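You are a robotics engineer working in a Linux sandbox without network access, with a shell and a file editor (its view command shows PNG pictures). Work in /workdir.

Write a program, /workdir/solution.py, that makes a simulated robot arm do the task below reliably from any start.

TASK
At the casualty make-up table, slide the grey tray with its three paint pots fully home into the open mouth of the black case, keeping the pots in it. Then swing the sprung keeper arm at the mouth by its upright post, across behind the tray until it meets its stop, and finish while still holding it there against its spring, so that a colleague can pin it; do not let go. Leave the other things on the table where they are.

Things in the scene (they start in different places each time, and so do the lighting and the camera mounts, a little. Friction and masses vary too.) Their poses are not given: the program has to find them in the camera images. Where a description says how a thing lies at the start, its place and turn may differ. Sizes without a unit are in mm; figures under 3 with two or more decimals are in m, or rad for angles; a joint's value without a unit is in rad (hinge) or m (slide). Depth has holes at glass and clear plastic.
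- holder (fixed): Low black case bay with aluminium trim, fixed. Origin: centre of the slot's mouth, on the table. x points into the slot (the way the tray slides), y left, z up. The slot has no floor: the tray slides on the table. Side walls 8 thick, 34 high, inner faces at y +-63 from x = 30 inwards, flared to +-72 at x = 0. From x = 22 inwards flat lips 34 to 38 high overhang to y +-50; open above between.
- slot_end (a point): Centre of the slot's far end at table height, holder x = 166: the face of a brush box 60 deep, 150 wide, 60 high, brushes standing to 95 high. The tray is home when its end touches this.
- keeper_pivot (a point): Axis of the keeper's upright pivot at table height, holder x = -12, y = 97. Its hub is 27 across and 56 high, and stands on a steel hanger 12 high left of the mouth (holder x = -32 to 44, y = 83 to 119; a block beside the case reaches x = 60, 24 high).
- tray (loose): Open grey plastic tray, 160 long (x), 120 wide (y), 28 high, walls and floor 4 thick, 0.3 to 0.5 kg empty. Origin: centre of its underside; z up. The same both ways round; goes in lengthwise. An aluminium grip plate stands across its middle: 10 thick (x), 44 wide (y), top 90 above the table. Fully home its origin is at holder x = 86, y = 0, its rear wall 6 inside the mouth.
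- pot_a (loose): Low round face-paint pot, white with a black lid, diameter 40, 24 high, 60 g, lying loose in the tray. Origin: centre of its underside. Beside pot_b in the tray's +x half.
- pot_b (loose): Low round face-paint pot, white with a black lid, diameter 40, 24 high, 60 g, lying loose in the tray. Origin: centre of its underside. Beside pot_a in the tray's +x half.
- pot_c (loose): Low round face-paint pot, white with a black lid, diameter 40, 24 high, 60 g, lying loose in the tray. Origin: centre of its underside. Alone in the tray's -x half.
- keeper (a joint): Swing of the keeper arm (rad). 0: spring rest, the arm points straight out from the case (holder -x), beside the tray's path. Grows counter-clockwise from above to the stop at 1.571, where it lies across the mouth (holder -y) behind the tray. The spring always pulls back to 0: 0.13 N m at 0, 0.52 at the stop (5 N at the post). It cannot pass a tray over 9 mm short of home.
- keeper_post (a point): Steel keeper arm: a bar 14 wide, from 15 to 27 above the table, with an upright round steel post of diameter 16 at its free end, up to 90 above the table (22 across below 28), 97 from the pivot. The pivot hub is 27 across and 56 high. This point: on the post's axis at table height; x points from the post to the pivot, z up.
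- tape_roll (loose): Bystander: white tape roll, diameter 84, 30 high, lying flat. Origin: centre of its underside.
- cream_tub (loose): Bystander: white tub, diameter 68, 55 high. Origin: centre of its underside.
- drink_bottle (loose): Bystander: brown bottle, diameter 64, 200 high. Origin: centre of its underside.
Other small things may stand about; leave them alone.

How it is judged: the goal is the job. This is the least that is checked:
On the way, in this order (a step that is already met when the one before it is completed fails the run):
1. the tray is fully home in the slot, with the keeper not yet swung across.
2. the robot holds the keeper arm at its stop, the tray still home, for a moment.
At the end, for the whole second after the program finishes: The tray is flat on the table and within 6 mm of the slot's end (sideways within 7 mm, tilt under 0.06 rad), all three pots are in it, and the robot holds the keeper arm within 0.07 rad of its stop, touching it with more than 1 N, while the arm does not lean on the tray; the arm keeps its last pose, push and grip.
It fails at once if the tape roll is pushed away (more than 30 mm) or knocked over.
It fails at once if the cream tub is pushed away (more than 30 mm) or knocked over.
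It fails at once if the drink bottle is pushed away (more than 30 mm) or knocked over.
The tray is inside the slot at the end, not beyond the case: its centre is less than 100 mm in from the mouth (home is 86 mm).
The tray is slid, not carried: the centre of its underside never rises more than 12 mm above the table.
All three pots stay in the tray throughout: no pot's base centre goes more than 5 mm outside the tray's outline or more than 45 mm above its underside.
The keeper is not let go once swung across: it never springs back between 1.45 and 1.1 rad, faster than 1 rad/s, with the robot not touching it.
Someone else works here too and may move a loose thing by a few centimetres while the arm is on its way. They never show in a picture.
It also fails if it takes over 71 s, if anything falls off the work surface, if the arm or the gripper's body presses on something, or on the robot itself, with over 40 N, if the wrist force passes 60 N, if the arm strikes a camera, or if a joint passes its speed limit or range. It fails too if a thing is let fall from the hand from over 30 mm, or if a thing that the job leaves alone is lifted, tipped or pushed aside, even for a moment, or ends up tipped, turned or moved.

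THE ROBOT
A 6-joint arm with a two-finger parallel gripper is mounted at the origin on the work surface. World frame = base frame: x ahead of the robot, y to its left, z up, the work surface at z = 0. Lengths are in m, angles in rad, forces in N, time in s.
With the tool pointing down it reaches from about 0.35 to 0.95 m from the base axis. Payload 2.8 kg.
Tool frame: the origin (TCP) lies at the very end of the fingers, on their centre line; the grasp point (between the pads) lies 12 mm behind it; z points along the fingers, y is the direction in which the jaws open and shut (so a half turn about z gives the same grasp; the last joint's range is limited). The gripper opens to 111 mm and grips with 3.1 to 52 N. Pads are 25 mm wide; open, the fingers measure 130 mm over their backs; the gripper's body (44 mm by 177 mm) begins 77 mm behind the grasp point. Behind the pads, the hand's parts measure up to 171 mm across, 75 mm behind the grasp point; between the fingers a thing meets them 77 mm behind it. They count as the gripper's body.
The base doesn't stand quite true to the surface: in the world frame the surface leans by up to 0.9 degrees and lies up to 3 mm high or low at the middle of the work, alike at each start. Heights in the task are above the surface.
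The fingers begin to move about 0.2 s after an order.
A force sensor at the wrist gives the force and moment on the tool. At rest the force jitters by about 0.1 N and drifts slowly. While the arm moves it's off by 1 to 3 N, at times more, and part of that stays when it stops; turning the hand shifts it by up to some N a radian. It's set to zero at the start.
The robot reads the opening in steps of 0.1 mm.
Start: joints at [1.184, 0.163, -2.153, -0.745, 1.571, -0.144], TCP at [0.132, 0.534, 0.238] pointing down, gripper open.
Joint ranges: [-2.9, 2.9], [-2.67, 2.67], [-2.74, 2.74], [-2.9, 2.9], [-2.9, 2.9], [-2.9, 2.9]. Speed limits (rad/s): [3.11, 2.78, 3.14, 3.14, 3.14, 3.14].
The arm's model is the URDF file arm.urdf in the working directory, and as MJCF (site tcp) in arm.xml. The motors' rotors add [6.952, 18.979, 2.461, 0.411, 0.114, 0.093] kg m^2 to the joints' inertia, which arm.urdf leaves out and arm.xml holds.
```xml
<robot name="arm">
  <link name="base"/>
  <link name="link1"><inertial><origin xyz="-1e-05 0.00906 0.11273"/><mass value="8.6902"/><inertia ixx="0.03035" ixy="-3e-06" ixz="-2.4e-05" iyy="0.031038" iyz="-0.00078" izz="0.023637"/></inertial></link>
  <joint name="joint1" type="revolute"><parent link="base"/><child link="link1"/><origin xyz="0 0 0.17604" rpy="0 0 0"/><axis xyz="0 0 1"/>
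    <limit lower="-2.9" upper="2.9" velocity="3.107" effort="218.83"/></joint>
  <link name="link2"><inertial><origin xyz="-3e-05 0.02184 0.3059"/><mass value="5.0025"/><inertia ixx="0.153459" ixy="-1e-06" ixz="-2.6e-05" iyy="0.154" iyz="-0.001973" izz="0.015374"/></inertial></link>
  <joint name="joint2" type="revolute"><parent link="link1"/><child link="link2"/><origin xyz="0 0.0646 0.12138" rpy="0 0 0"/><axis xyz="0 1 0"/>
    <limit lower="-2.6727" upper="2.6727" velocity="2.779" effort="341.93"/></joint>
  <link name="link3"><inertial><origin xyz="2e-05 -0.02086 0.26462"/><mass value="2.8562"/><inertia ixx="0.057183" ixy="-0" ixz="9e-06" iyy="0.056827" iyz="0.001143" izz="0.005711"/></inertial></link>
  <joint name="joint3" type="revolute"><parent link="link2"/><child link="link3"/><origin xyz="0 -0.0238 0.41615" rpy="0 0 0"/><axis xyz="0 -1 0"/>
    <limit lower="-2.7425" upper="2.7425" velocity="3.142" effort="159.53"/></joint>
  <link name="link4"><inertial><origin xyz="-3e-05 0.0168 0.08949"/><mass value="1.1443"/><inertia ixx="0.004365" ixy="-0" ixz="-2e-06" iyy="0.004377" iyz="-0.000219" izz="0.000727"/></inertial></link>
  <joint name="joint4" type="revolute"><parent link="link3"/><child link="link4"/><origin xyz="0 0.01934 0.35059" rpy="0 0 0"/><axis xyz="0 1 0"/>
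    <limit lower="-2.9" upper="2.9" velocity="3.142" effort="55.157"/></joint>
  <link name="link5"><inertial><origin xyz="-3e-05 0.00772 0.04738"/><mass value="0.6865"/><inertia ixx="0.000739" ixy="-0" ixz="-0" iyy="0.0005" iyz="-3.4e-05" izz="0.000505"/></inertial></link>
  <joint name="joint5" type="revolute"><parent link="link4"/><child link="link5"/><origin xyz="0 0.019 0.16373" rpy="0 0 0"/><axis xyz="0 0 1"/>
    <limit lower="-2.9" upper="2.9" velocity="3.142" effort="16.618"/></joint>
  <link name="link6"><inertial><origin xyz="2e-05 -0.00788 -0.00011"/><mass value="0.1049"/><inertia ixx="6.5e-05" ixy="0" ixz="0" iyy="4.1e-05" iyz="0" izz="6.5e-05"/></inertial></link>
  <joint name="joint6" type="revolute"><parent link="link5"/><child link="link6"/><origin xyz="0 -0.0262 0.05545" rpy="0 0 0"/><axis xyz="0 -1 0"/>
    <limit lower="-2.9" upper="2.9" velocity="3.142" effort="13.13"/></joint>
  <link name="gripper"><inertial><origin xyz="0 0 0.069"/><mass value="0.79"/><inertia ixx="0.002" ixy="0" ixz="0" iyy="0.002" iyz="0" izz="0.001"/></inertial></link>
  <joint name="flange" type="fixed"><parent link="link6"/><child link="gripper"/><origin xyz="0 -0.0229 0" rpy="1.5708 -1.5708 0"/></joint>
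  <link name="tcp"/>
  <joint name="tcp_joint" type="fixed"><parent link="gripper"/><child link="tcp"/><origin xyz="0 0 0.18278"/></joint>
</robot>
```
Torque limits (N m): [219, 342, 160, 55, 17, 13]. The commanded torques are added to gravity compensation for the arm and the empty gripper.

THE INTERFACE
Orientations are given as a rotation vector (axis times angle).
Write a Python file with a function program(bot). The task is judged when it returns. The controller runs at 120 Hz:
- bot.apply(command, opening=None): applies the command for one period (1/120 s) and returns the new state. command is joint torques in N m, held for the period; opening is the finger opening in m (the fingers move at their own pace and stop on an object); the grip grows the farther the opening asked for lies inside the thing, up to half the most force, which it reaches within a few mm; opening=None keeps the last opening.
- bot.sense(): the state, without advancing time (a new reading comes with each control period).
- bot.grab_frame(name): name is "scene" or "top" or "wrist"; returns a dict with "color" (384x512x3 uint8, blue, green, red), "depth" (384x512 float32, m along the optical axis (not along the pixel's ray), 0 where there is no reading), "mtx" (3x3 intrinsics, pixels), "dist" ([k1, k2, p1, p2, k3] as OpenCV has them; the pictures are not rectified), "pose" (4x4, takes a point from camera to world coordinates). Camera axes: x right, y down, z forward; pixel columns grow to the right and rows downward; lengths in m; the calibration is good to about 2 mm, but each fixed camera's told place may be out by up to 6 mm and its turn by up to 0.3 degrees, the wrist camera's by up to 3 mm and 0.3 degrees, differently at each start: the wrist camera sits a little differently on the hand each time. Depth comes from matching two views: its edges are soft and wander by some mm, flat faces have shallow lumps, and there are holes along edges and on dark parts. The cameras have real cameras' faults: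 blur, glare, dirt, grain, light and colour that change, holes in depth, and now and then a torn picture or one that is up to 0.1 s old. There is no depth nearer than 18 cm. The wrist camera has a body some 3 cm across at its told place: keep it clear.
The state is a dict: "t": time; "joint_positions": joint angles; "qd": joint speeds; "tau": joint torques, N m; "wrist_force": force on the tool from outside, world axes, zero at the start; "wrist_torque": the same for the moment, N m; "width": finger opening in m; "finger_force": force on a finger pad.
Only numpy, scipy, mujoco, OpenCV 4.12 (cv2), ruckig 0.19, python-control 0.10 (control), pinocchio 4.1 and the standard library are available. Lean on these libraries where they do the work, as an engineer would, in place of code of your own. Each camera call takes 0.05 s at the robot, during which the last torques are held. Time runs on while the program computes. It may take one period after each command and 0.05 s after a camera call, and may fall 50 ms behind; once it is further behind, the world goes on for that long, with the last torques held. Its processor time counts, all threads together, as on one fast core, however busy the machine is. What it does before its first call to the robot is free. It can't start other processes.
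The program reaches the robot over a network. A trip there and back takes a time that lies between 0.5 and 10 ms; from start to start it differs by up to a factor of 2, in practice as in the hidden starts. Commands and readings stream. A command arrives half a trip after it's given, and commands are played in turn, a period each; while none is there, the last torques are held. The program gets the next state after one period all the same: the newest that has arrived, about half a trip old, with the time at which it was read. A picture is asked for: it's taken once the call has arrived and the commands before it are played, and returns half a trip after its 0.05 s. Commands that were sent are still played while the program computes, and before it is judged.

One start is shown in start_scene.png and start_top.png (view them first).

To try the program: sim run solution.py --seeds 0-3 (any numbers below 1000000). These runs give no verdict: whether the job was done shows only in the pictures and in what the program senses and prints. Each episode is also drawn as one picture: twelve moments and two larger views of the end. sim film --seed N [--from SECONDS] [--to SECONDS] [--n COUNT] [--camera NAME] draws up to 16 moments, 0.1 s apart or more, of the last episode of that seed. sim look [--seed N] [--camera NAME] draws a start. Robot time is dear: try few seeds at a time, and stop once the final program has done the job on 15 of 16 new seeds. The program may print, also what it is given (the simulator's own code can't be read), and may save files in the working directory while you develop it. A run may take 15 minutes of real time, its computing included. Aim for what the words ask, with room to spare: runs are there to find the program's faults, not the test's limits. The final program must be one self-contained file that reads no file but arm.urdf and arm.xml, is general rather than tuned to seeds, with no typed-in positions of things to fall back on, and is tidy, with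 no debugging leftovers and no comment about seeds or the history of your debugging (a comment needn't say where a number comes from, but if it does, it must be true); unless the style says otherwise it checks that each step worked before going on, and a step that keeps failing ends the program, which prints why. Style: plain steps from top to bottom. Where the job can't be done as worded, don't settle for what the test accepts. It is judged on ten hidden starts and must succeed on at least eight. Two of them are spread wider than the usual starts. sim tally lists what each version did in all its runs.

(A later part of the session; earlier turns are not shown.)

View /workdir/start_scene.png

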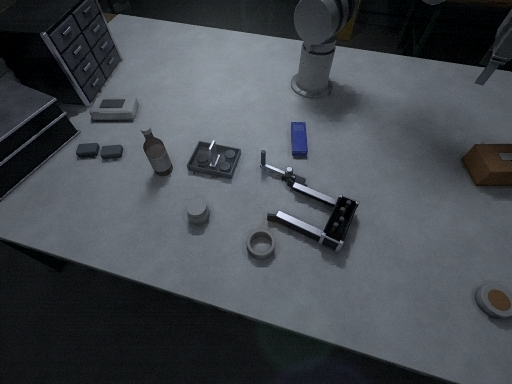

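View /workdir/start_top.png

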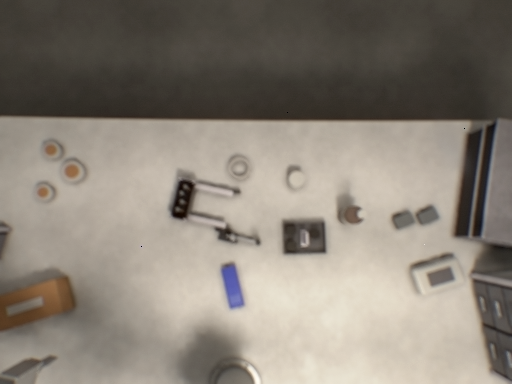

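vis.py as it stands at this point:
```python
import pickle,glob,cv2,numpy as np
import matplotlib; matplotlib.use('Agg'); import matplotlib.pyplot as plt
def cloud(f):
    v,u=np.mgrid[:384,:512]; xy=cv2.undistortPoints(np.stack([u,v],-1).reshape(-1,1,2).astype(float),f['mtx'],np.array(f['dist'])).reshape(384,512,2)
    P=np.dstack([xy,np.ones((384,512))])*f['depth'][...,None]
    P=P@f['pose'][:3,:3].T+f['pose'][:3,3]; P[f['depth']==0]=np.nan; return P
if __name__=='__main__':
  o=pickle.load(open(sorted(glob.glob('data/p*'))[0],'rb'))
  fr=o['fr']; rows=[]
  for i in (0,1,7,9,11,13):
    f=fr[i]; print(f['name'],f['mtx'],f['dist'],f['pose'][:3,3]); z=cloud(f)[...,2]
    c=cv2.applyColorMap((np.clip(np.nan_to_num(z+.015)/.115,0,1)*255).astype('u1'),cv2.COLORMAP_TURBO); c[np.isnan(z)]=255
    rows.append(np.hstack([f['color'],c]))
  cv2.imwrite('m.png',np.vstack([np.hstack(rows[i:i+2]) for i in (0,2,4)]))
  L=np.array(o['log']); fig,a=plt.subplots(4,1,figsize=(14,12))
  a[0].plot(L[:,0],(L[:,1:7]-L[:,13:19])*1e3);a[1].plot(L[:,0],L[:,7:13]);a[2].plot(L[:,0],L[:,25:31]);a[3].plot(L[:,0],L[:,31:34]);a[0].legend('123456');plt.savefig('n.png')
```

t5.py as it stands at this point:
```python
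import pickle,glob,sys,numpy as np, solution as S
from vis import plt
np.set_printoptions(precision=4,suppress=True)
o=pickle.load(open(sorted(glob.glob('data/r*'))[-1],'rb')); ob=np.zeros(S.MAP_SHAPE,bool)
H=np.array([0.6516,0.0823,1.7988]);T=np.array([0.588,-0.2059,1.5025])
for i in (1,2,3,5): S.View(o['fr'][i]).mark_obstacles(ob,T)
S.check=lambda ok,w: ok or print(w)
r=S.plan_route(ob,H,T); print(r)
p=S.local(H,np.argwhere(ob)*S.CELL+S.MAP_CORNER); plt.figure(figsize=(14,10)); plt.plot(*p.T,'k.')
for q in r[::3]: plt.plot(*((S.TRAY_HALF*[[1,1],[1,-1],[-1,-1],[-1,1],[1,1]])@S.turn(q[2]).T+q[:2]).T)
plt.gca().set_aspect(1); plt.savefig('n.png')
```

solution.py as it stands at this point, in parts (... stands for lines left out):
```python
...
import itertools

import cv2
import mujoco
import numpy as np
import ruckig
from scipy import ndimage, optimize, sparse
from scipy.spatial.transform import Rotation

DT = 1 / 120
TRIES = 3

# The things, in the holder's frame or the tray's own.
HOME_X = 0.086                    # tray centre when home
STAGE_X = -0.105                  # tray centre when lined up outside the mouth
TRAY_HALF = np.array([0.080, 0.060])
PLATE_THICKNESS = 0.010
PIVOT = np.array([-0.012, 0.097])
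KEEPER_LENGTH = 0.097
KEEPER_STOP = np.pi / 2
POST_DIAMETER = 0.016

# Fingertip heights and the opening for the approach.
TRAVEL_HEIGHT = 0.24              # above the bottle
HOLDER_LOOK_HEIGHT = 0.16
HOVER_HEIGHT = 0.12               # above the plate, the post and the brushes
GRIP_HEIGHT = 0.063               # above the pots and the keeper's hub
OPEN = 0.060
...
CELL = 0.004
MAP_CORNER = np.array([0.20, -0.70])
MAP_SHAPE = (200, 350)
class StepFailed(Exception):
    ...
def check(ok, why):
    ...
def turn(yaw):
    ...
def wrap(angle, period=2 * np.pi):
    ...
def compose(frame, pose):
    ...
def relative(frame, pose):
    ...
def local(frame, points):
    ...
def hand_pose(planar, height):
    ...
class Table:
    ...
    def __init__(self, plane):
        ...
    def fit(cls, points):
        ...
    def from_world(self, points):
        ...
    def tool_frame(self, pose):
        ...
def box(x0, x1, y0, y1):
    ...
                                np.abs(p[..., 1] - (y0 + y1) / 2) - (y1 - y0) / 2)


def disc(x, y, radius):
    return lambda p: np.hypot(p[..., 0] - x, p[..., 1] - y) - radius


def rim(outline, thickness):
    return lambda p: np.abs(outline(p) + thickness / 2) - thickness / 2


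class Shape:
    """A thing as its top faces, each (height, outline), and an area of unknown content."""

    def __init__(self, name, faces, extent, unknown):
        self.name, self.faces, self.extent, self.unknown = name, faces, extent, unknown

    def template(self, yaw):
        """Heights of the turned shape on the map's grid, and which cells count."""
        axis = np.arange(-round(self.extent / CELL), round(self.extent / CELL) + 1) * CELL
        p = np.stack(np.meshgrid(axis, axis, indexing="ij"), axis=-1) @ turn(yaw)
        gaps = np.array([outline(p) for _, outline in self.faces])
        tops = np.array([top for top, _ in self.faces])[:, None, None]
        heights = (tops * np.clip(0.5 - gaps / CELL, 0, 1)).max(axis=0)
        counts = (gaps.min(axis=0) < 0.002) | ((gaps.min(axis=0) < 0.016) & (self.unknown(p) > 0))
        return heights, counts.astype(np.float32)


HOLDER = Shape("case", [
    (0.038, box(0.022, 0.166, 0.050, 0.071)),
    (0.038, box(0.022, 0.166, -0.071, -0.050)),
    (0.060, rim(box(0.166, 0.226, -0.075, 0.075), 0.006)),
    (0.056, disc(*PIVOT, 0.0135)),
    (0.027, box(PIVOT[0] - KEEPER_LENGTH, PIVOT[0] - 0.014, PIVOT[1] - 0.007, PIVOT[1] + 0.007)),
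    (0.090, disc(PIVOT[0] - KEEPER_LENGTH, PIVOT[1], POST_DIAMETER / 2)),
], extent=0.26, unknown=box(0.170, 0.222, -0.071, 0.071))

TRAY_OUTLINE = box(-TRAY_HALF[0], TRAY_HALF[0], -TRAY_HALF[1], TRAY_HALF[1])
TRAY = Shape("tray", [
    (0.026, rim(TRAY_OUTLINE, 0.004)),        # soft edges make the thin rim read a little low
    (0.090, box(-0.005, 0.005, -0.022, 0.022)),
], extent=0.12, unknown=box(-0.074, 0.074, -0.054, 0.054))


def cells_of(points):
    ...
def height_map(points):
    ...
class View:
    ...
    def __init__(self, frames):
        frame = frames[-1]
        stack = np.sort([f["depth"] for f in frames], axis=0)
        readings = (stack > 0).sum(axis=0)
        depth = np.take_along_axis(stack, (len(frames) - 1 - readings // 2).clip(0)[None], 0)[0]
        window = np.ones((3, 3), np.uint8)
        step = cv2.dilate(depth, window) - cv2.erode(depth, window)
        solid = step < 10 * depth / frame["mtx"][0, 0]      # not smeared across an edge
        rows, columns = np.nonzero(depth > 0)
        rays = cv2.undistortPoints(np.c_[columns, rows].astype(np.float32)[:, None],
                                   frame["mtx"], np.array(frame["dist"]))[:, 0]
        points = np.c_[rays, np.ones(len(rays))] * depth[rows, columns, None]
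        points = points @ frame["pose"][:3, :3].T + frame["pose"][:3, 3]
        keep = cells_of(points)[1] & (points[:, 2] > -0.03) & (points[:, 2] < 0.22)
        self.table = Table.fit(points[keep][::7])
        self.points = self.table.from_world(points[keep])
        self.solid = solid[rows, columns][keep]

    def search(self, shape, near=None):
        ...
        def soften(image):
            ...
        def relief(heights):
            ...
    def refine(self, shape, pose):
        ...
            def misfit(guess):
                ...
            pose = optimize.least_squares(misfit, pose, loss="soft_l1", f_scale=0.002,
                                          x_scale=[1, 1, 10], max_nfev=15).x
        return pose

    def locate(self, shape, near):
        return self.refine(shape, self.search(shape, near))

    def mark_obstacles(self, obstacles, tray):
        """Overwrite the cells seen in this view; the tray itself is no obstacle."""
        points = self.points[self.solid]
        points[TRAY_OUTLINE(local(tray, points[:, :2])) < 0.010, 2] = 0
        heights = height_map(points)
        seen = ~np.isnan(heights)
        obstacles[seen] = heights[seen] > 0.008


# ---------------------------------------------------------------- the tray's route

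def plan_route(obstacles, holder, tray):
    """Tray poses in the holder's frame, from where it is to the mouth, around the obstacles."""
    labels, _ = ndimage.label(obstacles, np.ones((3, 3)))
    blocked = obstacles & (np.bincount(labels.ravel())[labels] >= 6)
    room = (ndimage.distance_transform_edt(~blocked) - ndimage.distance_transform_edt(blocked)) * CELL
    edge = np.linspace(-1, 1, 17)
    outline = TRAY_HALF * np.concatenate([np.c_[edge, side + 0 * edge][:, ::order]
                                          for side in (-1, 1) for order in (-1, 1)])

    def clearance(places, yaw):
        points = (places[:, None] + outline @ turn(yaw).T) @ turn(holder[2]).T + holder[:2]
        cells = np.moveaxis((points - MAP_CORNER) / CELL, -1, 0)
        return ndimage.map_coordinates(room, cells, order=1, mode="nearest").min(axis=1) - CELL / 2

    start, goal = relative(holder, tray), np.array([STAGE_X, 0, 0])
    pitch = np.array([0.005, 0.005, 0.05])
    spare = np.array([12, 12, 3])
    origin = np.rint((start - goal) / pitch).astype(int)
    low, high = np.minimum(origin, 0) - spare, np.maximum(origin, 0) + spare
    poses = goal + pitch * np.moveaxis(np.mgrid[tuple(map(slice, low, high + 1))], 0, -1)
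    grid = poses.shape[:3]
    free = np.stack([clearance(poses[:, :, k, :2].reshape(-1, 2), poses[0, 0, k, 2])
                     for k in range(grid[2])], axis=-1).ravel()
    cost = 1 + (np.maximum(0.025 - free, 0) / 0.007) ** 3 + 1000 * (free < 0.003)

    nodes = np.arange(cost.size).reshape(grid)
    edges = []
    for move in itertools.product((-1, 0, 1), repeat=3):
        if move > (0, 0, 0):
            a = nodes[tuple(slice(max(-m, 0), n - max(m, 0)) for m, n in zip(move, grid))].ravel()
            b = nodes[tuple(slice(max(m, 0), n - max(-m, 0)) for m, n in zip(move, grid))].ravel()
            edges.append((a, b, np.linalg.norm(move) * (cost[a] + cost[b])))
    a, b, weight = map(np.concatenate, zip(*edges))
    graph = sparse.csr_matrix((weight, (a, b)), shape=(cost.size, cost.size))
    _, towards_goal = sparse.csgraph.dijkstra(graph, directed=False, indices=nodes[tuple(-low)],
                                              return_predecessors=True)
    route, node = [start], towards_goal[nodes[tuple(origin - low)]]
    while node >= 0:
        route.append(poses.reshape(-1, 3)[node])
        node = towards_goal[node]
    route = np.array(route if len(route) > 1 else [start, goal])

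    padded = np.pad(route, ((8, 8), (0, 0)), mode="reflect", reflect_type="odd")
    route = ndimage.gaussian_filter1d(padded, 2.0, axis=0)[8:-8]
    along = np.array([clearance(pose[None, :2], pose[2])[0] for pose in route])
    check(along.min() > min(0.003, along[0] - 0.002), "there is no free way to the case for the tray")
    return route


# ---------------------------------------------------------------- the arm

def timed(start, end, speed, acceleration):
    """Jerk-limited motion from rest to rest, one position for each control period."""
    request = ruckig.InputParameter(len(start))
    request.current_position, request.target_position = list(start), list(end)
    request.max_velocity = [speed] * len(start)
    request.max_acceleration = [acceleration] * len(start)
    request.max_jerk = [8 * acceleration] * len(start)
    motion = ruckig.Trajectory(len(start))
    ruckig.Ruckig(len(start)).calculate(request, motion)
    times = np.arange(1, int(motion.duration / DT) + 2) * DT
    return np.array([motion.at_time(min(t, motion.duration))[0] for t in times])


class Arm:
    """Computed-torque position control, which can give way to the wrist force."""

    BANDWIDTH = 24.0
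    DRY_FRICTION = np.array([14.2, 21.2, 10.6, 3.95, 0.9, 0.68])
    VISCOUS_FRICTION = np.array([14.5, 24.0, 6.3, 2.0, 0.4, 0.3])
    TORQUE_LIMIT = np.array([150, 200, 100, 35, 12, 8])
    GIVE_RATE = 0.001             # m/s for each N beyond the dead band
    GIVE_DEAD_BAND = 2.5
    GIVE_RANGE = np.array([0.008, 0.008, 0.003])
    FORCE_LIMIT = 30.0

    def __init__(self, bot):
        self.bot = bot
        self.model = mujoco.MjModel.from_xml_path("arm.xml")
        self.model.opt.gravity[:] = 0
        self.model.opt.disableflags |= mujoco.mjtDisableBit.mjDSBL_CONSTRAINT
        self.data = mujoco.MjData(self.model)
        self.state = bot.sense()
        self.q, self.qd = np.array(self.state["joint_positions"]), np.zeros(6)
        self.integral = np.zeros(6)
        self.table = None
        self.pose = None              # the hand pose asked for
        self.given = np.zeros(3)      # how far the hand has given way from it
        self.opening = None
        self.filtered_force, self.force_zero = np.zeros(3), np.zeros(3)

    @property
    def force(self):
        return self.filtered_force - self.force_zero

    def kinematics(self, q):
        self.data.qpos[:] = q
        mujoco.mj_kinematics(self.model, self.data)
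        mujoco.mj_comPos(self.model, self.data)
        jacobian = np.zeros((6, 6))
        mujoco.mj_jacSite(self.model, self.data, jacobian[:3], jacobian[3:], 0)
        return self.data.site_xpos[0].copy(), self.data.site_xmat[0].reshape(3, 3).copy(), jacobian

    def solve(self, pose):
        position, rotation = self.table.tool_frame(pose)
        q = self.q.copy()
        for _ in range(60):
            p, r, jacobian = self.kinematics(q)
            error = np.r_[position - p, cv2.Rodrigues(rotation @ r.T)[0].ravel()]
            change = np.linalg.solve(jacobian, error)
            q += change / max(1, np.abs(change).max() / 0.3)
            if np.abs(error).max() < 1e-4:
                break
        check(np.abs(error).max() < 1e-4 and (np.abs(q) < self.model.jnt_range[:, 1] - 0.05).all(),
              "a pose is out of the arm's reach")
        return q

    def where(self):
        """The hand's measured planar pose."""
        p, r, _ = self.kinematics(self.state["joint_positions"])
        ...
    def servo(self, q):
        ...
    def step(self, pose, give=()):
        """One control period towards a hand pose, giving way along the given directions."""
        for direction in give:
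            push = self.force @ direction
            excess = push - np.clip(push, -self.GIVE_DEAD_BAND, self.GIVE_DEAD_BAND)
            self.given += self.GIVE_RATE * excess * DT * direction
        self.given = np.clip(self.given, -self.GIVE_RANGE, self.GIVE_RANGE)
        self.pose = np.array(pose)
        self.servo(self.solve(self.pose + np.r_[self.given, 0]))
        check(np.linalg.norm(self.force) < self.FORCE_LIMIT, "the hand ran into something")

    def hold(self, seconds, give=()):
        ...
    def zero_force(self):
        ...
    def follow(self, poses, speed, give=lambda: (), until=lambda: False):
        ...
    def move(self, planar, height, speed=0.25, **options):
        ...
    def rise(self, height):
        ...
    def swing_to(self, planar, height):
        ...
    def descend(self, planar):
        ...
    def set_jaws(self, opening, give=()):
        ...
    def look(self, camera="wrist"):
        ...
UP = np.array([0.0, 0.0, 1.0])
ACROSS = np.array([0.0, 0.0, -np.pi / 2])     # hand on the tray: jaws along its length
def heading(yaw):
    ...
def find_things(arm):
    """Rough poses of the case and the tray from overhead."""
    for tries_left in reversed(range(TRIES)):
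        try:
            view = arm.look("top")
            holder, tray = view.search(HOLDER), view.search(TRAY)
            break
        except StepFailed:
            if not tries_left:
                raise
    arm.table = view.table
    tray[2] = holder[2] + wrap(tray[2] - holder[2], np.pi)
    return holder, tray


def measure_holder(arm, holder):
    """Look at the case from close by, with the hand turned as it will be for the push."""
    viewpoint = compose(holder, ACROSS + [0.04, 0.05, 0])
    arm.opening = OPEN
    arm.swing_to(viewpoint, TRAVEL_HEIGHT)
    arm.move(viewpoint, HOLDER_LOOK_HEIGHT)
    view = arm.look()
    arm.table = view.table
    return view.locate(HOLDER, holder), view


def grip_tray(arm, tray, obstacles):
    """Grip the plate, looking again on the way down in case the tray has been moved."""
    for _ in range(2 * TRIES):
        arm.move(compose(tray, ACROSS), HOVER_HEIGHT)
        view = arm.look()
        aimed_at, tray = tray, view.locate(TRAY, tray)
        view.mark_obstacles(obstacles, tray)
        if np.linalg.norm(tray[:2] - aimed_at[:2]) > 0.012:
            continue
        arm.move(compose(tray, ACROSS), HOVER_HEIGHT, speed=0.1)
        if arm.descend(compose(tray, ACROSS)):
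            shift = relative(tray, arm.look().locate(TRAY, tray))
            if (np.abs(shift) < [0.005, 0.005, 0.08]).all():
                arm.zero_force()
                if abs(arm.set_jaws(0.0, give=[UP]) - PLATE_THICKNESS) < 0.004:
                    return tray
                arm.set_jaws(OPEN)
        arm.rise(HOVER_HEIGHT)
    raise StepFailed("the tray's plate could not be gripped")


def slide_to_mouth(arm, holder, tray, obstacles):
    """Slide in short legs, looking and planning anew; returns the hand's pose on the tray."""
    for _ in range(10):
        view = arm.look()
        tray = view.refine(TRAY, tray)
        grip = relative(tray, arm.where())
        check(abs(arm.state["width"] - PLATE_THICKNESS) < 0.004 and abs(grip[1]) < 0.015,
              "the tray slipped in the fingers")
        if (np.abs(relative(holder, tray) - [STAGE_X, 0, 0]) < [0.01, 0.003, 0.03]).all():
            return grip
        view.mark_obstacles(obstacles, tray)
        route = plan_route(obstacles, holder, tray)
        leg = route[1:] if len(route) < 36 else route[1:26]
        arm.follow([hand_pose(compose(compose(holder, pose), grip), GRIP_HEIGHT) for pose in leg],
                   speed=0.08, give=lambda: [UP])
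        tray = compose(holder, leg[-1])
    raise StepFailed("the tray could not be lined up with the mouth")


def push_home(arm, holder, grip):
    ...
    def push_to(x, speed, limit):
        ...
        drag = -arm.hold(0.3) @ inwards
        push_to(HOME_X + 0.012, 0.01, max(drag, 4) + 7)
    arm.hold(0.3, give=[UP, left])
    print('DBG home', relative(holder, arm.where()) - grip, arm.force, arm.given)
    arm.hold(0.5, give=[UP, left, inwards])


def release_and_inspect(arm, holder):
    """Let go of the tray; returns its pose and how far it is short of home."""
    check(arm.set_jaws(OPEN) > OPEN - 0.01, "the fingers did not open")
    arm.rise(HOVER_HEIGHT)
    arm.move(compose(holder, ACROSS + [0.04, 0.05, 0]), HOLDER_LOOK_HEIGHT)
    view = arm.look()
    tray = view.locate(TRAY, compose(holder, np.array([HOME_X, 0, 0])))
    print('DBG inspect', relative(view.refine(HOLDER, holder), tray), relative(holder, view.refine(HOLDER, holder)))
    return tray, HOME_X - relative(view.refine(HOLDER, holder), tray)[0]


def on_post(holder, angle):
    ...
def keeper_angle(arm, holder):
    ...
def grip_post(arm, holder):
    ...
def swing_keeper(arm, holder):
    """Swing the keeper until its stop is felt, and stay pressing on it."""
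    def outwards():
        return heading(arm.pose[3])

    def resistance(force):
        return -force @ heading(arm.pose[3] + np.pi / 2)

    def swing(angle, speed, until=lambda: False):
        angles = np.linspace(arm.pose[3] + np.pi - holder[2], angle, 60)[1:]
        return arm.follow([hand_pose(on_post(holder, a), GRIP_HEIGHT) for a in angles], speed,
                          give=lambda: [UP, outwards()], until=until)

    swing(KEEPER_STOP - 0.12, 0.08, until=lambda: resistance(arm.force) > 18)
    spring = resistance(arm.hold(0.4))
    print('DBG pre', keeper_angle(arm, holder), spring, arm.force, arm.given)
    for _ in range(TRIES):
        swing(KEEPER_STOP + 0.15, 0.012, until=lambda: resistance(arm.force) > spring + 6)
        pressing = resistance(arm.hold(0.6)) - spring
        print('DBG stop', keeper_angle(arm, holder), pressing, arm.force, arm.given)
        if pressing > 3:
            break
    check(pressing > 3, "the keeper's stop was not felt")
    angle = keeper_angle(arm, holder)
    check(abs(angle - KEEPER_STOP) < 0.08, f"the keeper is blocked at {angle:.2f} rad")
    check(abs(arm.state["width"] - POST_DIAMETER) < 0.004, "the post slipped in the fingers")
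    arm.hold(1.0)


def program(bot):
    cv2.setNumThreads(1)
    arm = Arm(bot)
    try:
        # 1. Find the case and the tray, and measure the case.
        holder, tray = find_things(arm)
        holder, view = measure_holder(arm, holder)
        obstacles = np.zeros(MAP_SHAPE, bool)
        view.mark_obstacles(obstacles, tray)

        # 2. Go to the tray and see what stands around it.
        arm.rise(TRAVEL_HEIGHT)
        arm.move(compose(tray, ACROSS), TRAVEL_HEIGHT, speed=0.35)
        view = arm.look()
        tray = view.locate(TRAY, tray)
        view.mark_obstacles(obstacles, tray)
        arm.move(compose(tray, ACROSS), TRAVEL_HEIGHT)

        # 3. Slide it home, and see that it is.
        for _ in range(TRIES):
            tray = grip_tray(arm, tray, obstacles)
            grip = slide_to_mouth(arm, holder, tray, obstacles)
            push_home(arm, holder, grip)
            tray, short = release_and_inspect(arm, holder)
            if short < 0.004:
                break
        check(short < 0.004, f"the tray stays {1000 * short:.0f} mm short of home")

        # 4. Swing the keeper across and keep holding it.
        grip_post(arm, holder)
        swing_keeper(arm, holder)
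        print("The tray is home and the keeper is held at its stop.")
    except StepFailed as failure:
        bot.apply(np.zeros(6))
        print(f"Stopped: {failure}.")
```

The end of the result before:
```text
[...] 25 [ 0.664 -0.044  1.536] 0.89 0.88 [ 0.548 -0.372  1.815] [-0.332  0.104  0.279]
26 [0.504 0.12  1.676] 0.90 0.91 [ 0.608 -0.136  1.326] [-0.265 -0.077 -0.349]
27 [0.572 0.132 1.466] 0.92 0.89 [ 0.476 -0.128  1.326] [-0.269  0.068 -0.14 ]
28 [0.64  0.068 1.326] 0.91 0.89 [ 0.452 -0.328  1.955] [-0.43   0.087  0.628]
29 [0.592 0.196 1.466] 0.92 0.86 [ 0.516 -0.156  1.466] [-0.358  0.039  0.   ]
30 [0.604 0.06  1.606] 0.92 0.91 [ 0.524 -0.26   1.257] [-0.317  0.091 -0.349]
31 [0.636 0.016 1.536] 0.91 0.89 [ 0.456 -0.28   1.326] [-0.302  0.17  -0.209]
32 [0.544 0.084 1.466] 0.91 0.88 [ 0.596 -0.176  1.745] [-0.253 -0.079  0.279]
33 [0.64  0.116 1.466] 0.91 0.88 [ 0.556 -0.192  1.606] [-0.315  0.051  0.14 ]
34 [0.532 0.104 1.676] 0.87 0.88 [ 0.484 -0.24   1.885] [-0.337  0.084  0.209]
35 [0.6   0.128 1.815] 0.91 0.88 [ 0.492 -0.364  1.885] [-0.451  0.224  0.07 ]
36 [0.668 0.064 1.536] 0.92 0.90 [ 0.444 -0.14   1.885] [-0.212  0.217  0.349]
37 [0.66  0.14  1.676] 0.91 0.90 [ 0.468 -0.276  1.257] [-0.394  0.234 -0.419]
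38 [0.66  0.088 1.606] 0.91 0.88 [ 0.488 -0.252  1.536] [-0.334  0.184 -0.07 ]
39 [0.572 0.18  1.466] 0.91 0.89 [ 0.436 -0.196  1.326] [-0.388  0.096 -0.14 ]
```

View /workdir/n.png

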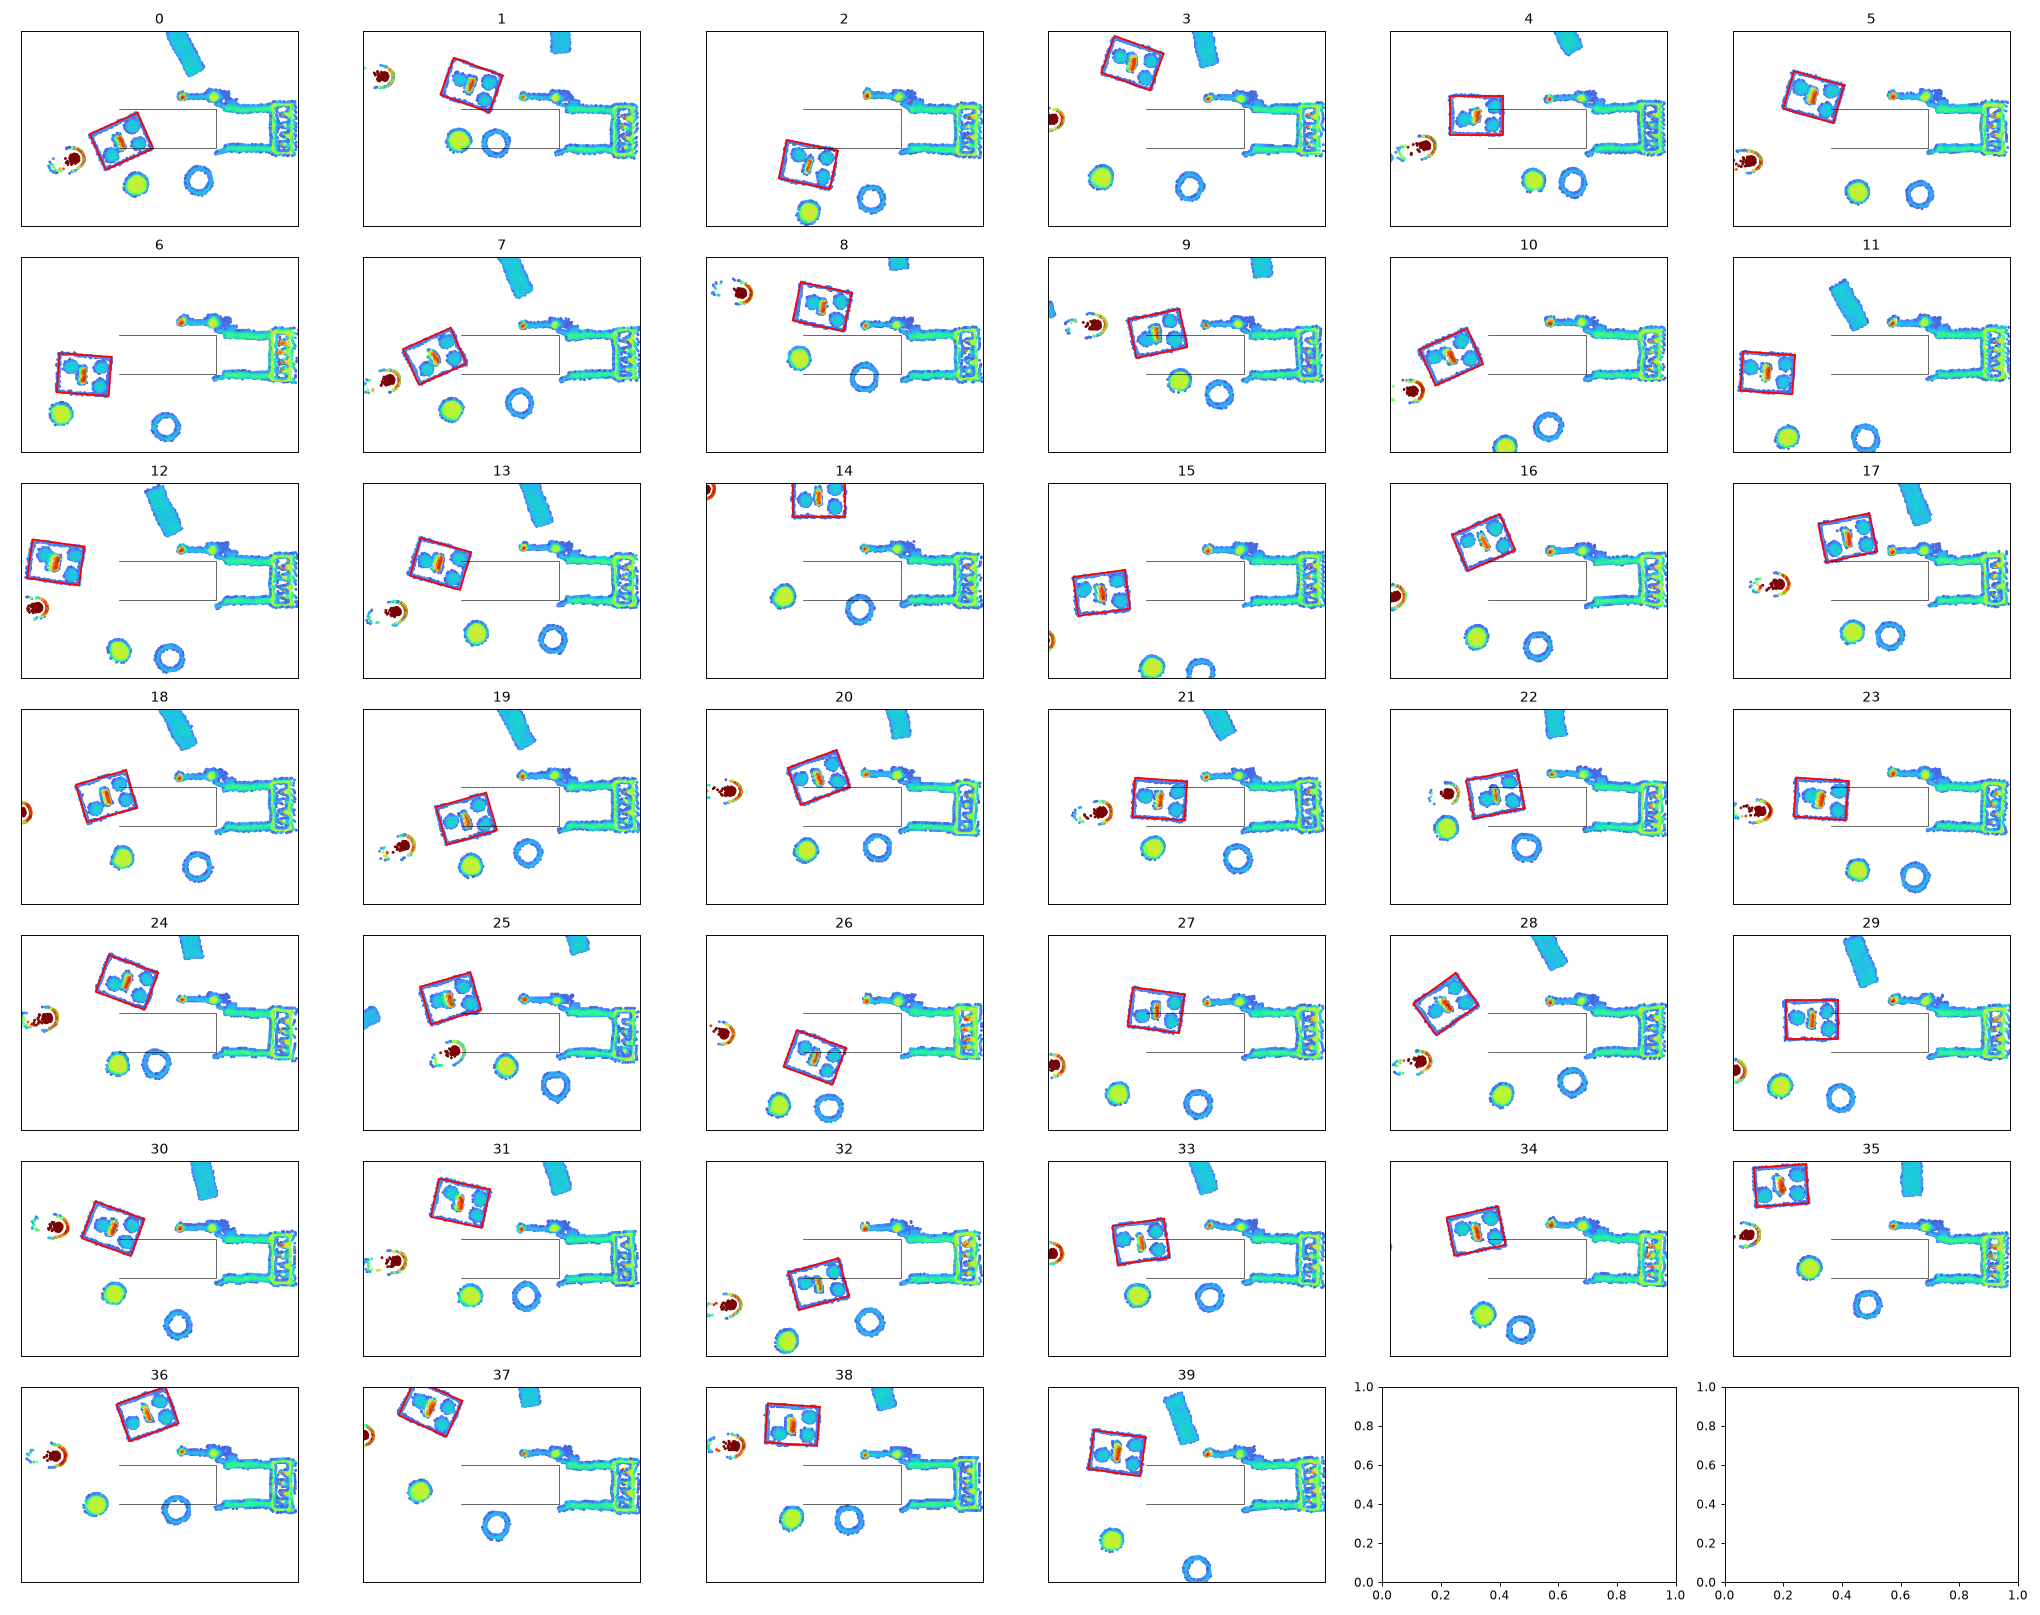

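```bash
cd /workdir; python - <<'E'
s=open('solution.py').read()
def cut(a,b,new):
    global s
    i=s.index(a); j=s.index(b,i); s=s[:i]+new+s[j:]
def rep(a,b):
    global s
    assert a in s,a
    s=s.replace(a,b)
rep("STAGE_X = -0.105                  # tray centre when lined up outside the mouth\n","GUIDED_X = 0.020                  # tray centre when the slot's walls guide it\n")
rep("def rim(outline",'''def stroke(start, end, radius):
    start, span = np.array(start), np.subtract(end, start)

    def distance(p):
        along = ((p - start) @ span / (span @ span)).clip(0, 1)
        return np.linalg.norm(p - start - along[..., None] * span, axis=-1) - radius
    return distance


def rim(outline''')
rep("PIVOT[0] - KEEPER_LENGTH, PIVOT[0] - 0.014, PIVOT[1] - 0.007, PIVOT[1] + 0.007","POST[0], PIVOT[0] - 0.014, PIVOT[1] - 0.007, PIVOT[1] + 0.007")
rep("disc(PIVOT[0] - KEEPER_LENGTH, PIVOT[1], POST","disc(*POST, POST")
rep("KEEPER_STOP =","POST = PIVOT - [KEEPER_LENGTH, 0]     # with the keeper at rest\nKEEPER_STOP =")
rep("TRAY_OUTLINE = box(",'''# What the tray can bump into: side walls, flares, brush box, hanger, keeper bar, foot of the post.
HOLDER_SOLIDS = [
    box(0.030, 0.166, 0.063, 0.071), box(0.030, 0.166, -0.071, -0.063),
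    stroke((0.001, 0.076), (0.031, 0.067), 0.004), stroke((0.001, -0.076), (0.031, -0.067), 0.004),
    box(0.166, 0.226, -0.075, 0.075), box(-0.032, 0.060, 0.083, 0.119),
    stroke(POST, PIVOT, 0.007), disc(*POST, 0.011),
]

TRAY_OUTLINE = box(''')
rep("        self.solid = solid[rows, columns][keep]\n","        self.solid = solid[rows, columns][keep]\n        self.eye = frame[\"pose\"][:2, 3]\n")
cut("\n    def mark_obstacles","# ---------------------------------------------------------------- the arm",'''

# ---------------------------------------------------------------- the tray's route

class Surroundings:
    """A fine map, in the holder's frame, of what the tray has to get around."""

    CELL = 0.002
    CORNER = np.array([-0.80, -0.45])
    SHAPE = (525, 475)
    CASE_ALLOWANCE = 0.002        # in a narrow place, pass nearer to the case than to a loose thing
    LEAST_ROOM = 0.001

    def __init__(self, holder):
        self.holder = holder
        places = self.CORNER + self.CELL * np.moveaxis(np.indices(self.SHAPE), 0, -1)
        self.to_case = np.min([solid(places) for solid in HOLDER_SOLIDS], axis=0)
        self.on_case = (self.to_case < 0.008) | (box(0.012, 0.23, -0.08, 0.08)(places) < 0)
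        self.blocked = np.zeros(self.SHAPE, bool)
        self.room = None
        corners = TRAY_HALF * [[1, 1], [-1, 1], [-1, -1], [1, -1]]
        self.outline = np.array([np.linspace(corners[k], (corners[k] + corners[k - side]) / 2, 17)
                                 for k in range(4) for side in (1, 3)])     # eight half sides

    def mask(self, places):
        index = np.rint((places - self.CORNER) / self.CELL).astype(int)
        mask = np.zeros(self.SHAPE, bool)
        mask[tuple(index[((index >= 0) & (index < self.SHAPE)).all(axis=1)].T)] = True
        return mask

    def update(self, view, tray):
        """Add what stands on the table in this view, and clear where it shows bare table."""
        points = view.points[view.solid]
        places, heights = local(self.holder, points[:, :2]), points[:, 2]
        heights = np.where(TRAY_OUTLINE(local(tray, points[:, :2])) < 0.008, 0, heights)
        raised = self.mask(places[heights > 0.008]) & ~self.on_case
        raised &= ndimage.uniform_filter(raised.astype(float), 5) > 0.15
        # Of a tall thing only the near side shows, so it is given some depth.
        tall = self.CORNER + self.CELL * np.argwhere(raised & self.mask(places[heights > 0.065]))
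        away = tall - local(self.holder, view.eye)
        away /= np.linalg.norm(away, axis=1, keepdims=True)
        hidden = self.mask(np.vstack([tall + depth * away for depth in np.arange(0, 0.04, 0.004)]))
        window = np.ones((3, 3), bool)
        bare = ndimage.binary_closing(self.mask(places[heights < 0.005]), window) & ~raised
        self.blocked = (self.blocked | raised | hidden) & ~ndimage.binary_erosion(bare, window)
        to_things = (ndimage.distance_transform_edt(~self.blocked)
                     - ndimage.distance_transform_edt(self.blocked)) * self.CELL
        self.room = np.minimum(to_things - self.CELL / 2, self.to_case + self.CASE_ALLOWANCE)

    def clearance(self, poses, stride=1):
        """Room beside each half side of the tray, for each of its poses."""
        x, y = np.moveaxis(self.outline[:, ::stride], -1, 0)
        px, py, yaw = poses.T[..., None, None]
        c, s = np.cos(yaw), np.sin(yaw)
        cells = [(px + c * x - s * y - self.CORNER[0]) / self.CELL,
                 (py + s * x + c * y - self.CORNER[1]) / self.CELL]
        return ndimage.map_coordinates(self.room, cells, order=1, mode="nearest").min(axis=-1)

    def grid_route(self, start, goal):
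        """The cheapest way over a grid of poses, where little room costs more."""
        pitch, spare = np.array([0.006, 0.006, 0.06]), np.array([10, 10, 6])
        origin = np.rint((start - goal) / pitch).astype(int)
        low, high = np.minimum(origin, 0) - spare, np.maximum(origin, 0) + spare
        steps = np.moveaxis(np.mgrid[tuple(map(slice, low, high + 1))], 0, -1)
        poses, grid = goal + pitch * steps.reshape(-1, 3), steps.shape[:3]
        room = self.clearance(poses, stride=4).min(axis=1)
        cost = 1 + 30 * np.exp(-room.clip(-0.02) / 0.005)
        nodes = np.arange(len(poses)).reshape(grid)
        edges = []
        for move in itertools.product((-1, 0, 1), repeat=3):
            if move > (0, 0, 0):
                a, b = (nodes[tuple(slice(max(way * m, 0), n + min(way * m, 0))
                                    for m, n in zip(move, grid))].ravel() for way in (-1, 1))
                edges.append((a, b, np.linalg.norm(move) * (cost[a] + cost[b])))
        a, b, weight = map(np.concatenate, zip(*edges))
        graph = sparse.csr_matrix((weight, (a, b)), shape=(len(poses), len(poses)))
        _, onwards = csgraph.dijkstra(graph, directed=False, indices=nodes[tuple(-low)],
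                                      return_predecessors=True)
        route, node = [start], onwards[nodes[tuple(origin - low)]]
        while node >= 0:
            route.append(poses[node])
            node = onwards[node]
        return np.array(route)

    def relax(self, route):
        """Smooth a route and centre it in the room it has; its ends stay."""
        scale = np.array([1000, 1000, 100])       # mm at the tray's corners
        first = route * scale
        tangent = ndimage.gaussian_filter1d(np.gradient(first, axis=0), 2, axis=0)[1:-1]
        tangent /= np.linalg.norm(tangent, axis=1, keepdims=True)

        def shifted(shift):
            return first + np.pad(shift.reshape(-1, 3), ((1, 1), (0, 0)))

        def strain(shift):
            path = shifted(shift)
            crowding = 8 * np.exp(-self.clearance(path[1:-1] / scale).clip(-0.02) / 0.005)
            creep = (shift.reshape(-1, 3) * tangent).sum(axis=1)
            return np.c_[crowding, np.diff(path, 2, axis=0), 0.1 * (path[2:] - path[:-2]), 2 * creep].ravel()

        n = len(route) - 2
        pattern = sparse.kron(sparse.diags([1, 1, 1], [-1, 0, 1], (n, n), dtype=int), np.ones((15, 3)))
        result = optimize.least_squares(strain, np.zeros(3 * n), jac_sparsity=pattern, max_nfev=30)
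        return shifted(result.x) / scale

    def route(self, tray):
        """Poses of the tray in the holder's frame, from where it is into the slot."""
        route = self.relax(self.grid_route(relative(self.holder, tray), np.array([GUIDED_X, 0, 0])))
        room = self.clearance(route).min(axis=1)
        print('DBG room', room[0], room.min(), route[room.argmin()])
        check(room.min() >= min(self.LEAST_ROOM, room[0] - 0.001),
              "no gap is wide enough for the tray without pushing something aside")
        return route


''')
rep("from scipy.spatial","from scipy.sparse import csgraph\nfrom scipy.spatial")
rep("    GIVE_DEAD_BAND = 2.5\n","    GIVE_DEAD_BAND = np.array([6.0, 6.0, 2.5])\n")
rep("""            push = self.force @ direction
            excess = push - np.clip(push, -self.GIVE_DEAD_BAND, self.GIVE_DEAD_BAND)
""","""            push, band = self.force @ direction, np.linalg.norm(self.GIVE_DEAD_BAND * direction)
            excess = push - np.clip(push, -band, band)
""")
rep("    arm.table = view.table\n    return view.locate(HOLDER, holder), view","    arm.table = view.table\n    arm.swing_to(viewpoint, TRAVEL_HEIGHT)\n    return view.locate(HOLDER, holder), view")
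rep("    view = arm.look()\n    arm.table = view.table\n    arm.swing_to(viewpoint, TRAVEL_HEIGHT)\n    return view.locate(HOLDER, holder), view","    view = arm.look()\n    holder = view.locate(HOLDER, holder)\n    arm.table = view.table\n    arm.swing_to(viewpoint, TRAVEL_HEIGHT)\n    return holder, view")
rep("        arm.rise(TRAVEL_HEIGHT)\n","")
cut("def slide_to_mouth","def release_and",'''def slide_into_slot(arm, surroundings, tray):
    """Slide in short legs, looking and planning anew; returns the hand's pose on the tray."""
    holder = surroundings.holder
    left = heading(holder[2] + np.pi / 2)
    for _ in range(10):
        view = arm.look()
        tray = view.refine(TRAY, tray)
        grip = relative(tray, arm.where())
        check(abs(arm.state["width"] - PLATE_THICKNESS) < 0.004 and abs(grip[1]) < 0.015,
              "the tray slipped in the fingers")
        if relative(holder, tray)[0] > GUIDED_X - 0.03:
            return grip
        surroundings.update(view, tray)
        route = surroundings.route(tray)
        hand = [hand_pose(compose(compose(holder, pose), grip), GRIP_HEIGHT) for pose in route]
        outside = np.nonzero(route[:, 0] < LAST_LOOK_X)[0].max(initial=0)
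        if outside < 5:
            arm.follow(hand[1:], speed=0.05, give=lambda: [UP, left])
            return grip
        end = outside if outside < 26 else 20
        arm.follow(hand[1:end + 1], speed=0.08, give=lambda: [UP])
        tray = compose(holder, route[end])
    raise StepFailed("the tray could not be brought to the mouth")


def push_home(arm, holder, grip):
    """Push the tray down the slot until it meets the end, then ease off."""
    inwards, left = heading(holder[2]), heading(holder[2] + np.pi / 2)

    def push_to(x, speed, limit):
        return arm.move(compose(compose(holder, np.array([x, 0, 0])), grip), GRIP_HEIGHT, speed,
                        give=lambda: [UP, left], until=lambda: -arm.force @ inwards > limit)

    if not push_to(HOME_X - 0.010, 0.05, 20):
        drag = -arm.hold(0.3) @ inwards
        push_to(HOME_X + 0.012, 0.01, max(drag, 4) + 7)
    arm.hold(0.3, give=[UP, left])
    print('DBG home', relative(holder, arm.where()) - grip, arm.force, arm.given)
    arm.hold(0.5, give=[UP, left, inwards])


''')
rep("TRAY_HALF = np","LAST_LOOK_X = -0.150              # tray centre at the last look before the mouth\nTRAY_HALF = np")
rep("        obstacles = np.zeros(MAP_SHAPE, bool)\n","        surroundings = Surroundings(holder)\n")
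rep("view.mark_obstacles(obstacles, tray)","surroundings.update(view, tray)")
rep("slide_to_mouth(arm, holder, tray, obstacles)","slide_into_slot(arm, surroundings, tray)")
rep("grip_tray(arm, tray, obstacles)","grip_tray(arm, surroundings, tray)")
rep("resistance(arm.force) > 18","resistance(arm.force) > 22")
open('solution.py','w').write(s)
h=open('hook.txt').read()
h=h.replace("trace(None,'plan_route')","trace(Surroundings,'route')").replace("slide_to_mouth","slide_into_slot").replace("n=='plan_route'","n=='route'").replace("(a[0].copy(),a[1],r)","(a[0].blocked.copy(),a[0].holder,r)")
open('hook.txt','w').write(h)
E
cat > t5.py <<'E'
import pickle,glob,sys,time,numpy as np, solution as S
from vis import plt
np.set_printoptions(precision=4,suppress=True)
o=pickle.load(open(sorted(glob.glob('data/r*'))[1],'rb'))
H=np.array([0.6516,0.0823,1.7988]);T=np.array([0.588,-0.2059,1.5025]); su=S.Surroundings(H)
for i in (1,2,3,5): t=time.time();su.update(S.View(o['fr'][i]),T); print(time.time()-t)
S.check=lambda ok,w: ok or print(w)
fig,a=plt.subplots(2,3,figsize=(24,12))
def draw(ax,su,r):
    p=np.argwhere(su.blocked)*su.CELL+su.CORNER; ax.plot(*p.T,'k.',ms=2); p=np.argwhere(su.to_case<0)*su.CELL+su.CORNER; ax.plot(*p.T,'b.',ms=2)
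    for q in r[::3]: ax.plot(*((S.TRAY_HALF*[[1,1],[1,-1],[-1,-1],[-1,1],[1,1]])@S.turn(q[2]).T+q[:2]).T,lw=.6)
    ax.plot(*r[:,:2].T,'r.-'); ax.set_aspect(1); ax.set_xlim(-.55,.2); ax.set_ylim(-.2,.33)
draw(a.flat[0],su,su.route(T))
p=np.argwhere(su.blocked)*su.CELL+su.CORNER
import cv2; print(cv2.minEnclosingCircle((p[np.hypot(*(p-[-.186,-.048]).T)<.06]*1e3).astype('f4')),cv2.minEnclosingCircle((p[np.hypot(*(p-[-.303,-.04]).T)<.055]*1e3).astype('f4')))
from scipy import ndimage
for ax,(tape,tub,st) in zip(a.flat[1:],[((-.13,-.078),(-.375,-.06),(-.212,.217,.349)),((-.128,-.088),(-.36,-.05),(-.251,.256,0)),((-.185,-.095),(-.3,-.1),(-.275,.154,-.35)),((-.1,-.2),(-.28,-.26),(-.285,-.111,-.21)),((-.1,-.2),(-.28,-.2),(-.49,.05,-.14))]):
    P=su.CORNER+su.CELL*np.moveaxis(np.indices(su.SHAPE),0,-1); su.blocked=(S.disc(*tape,.042)(P)<0)|(S.disc(*tub,.034)(P)<0)
    su.room=np.minimum((ndimage.distance_transform_edt(~su.blocked)-ndimage.distance_transform_edt(su.blocked))*.002-.001,su.to_case+.002)
    t=time.time(); r=su.route(S.compose(H,np.array(st))); print(time.time()-t,r[r[:,0]>-.12][::3][:,1:].T); draw(ax,su,r)
plt.tight_layout();plt.savefig('n.png',dpi=85)
E
python t5.py
```

View /workdir/n.png

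```text
0.1305074691772461
0.126417875289917
0.12726926803588867
0.11930966377258301
DBG room 0.052581268102105505 -0.004074363111259305 [-0.1925  0.0614 -0.1861]
no gap is wide enough for the tray without pushing something aside
((-189.17752075195312, -48.230770111083984), 43.60641860961914) ((-301.653076171875, -40.34693908691406), 34.89347457885742)
DBG room 0.07899315984321509 0.001795533267918024 [-0.0144  0.009  -0.1319]
0.8032631874084473 [[ 0.0258  0.0237  0.0193  0.015   0.0122  0.0127  0.0059  0.0001]
 [-0.1297 -0.1476 -0.181  -0.1999 -0.1871 -0.1835 -0.087  -0.0006]]
DBG room 0.10781488903352762 0.0027559367010462675 [-0.0225  0.0079 -0.1077]
0.6796023845672607 [[ 0.0212  0.0187  0.0145  0.0113  0.0105  0.0096  0.003  -0.0001]
 [-0.1535 -0.1673 -0.1828 -0.1825 -0.1512 -0.1333 -0.0389  0.0001]]
DBG room 0.08648307368666192 0.004797718474157999 [-0.0463 -0.0013  0.0192]
0.7291557788848877 [[ 0.0086  0.0065  0.0059  0.0017 -0.0013 -0.0004  0.      0.0001]
 [-0.3475 -0.2847 -0.1699 -0.0256  0.0192  0.0046 -0.     -0.    ]]
DBG room 0.05031713949563488 0.004901196268755437 [-0.0462 -0.0002  0.0038]
0.5958738327026367 [[-0.013  -0.0029  0.0002  0.     -0.0002 -0.0002 -0.0001  0.    ]
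 [-0.0515 -0.0239 -0.0028  0.0028  0.0038  0.0012 -0.     -0.    ]]
DBG room 0.1924377416448635 0.004926993080616862 [-0.0462 -0.      0.0011]
0.7530627250671387 [[-0.      0.     -0.     -0.     -0.      0.      0.      0.    ]
 [-0.0679 -0.0205  0.0018  0.0016  0.0011 -0.      0.      0.    ]]
```

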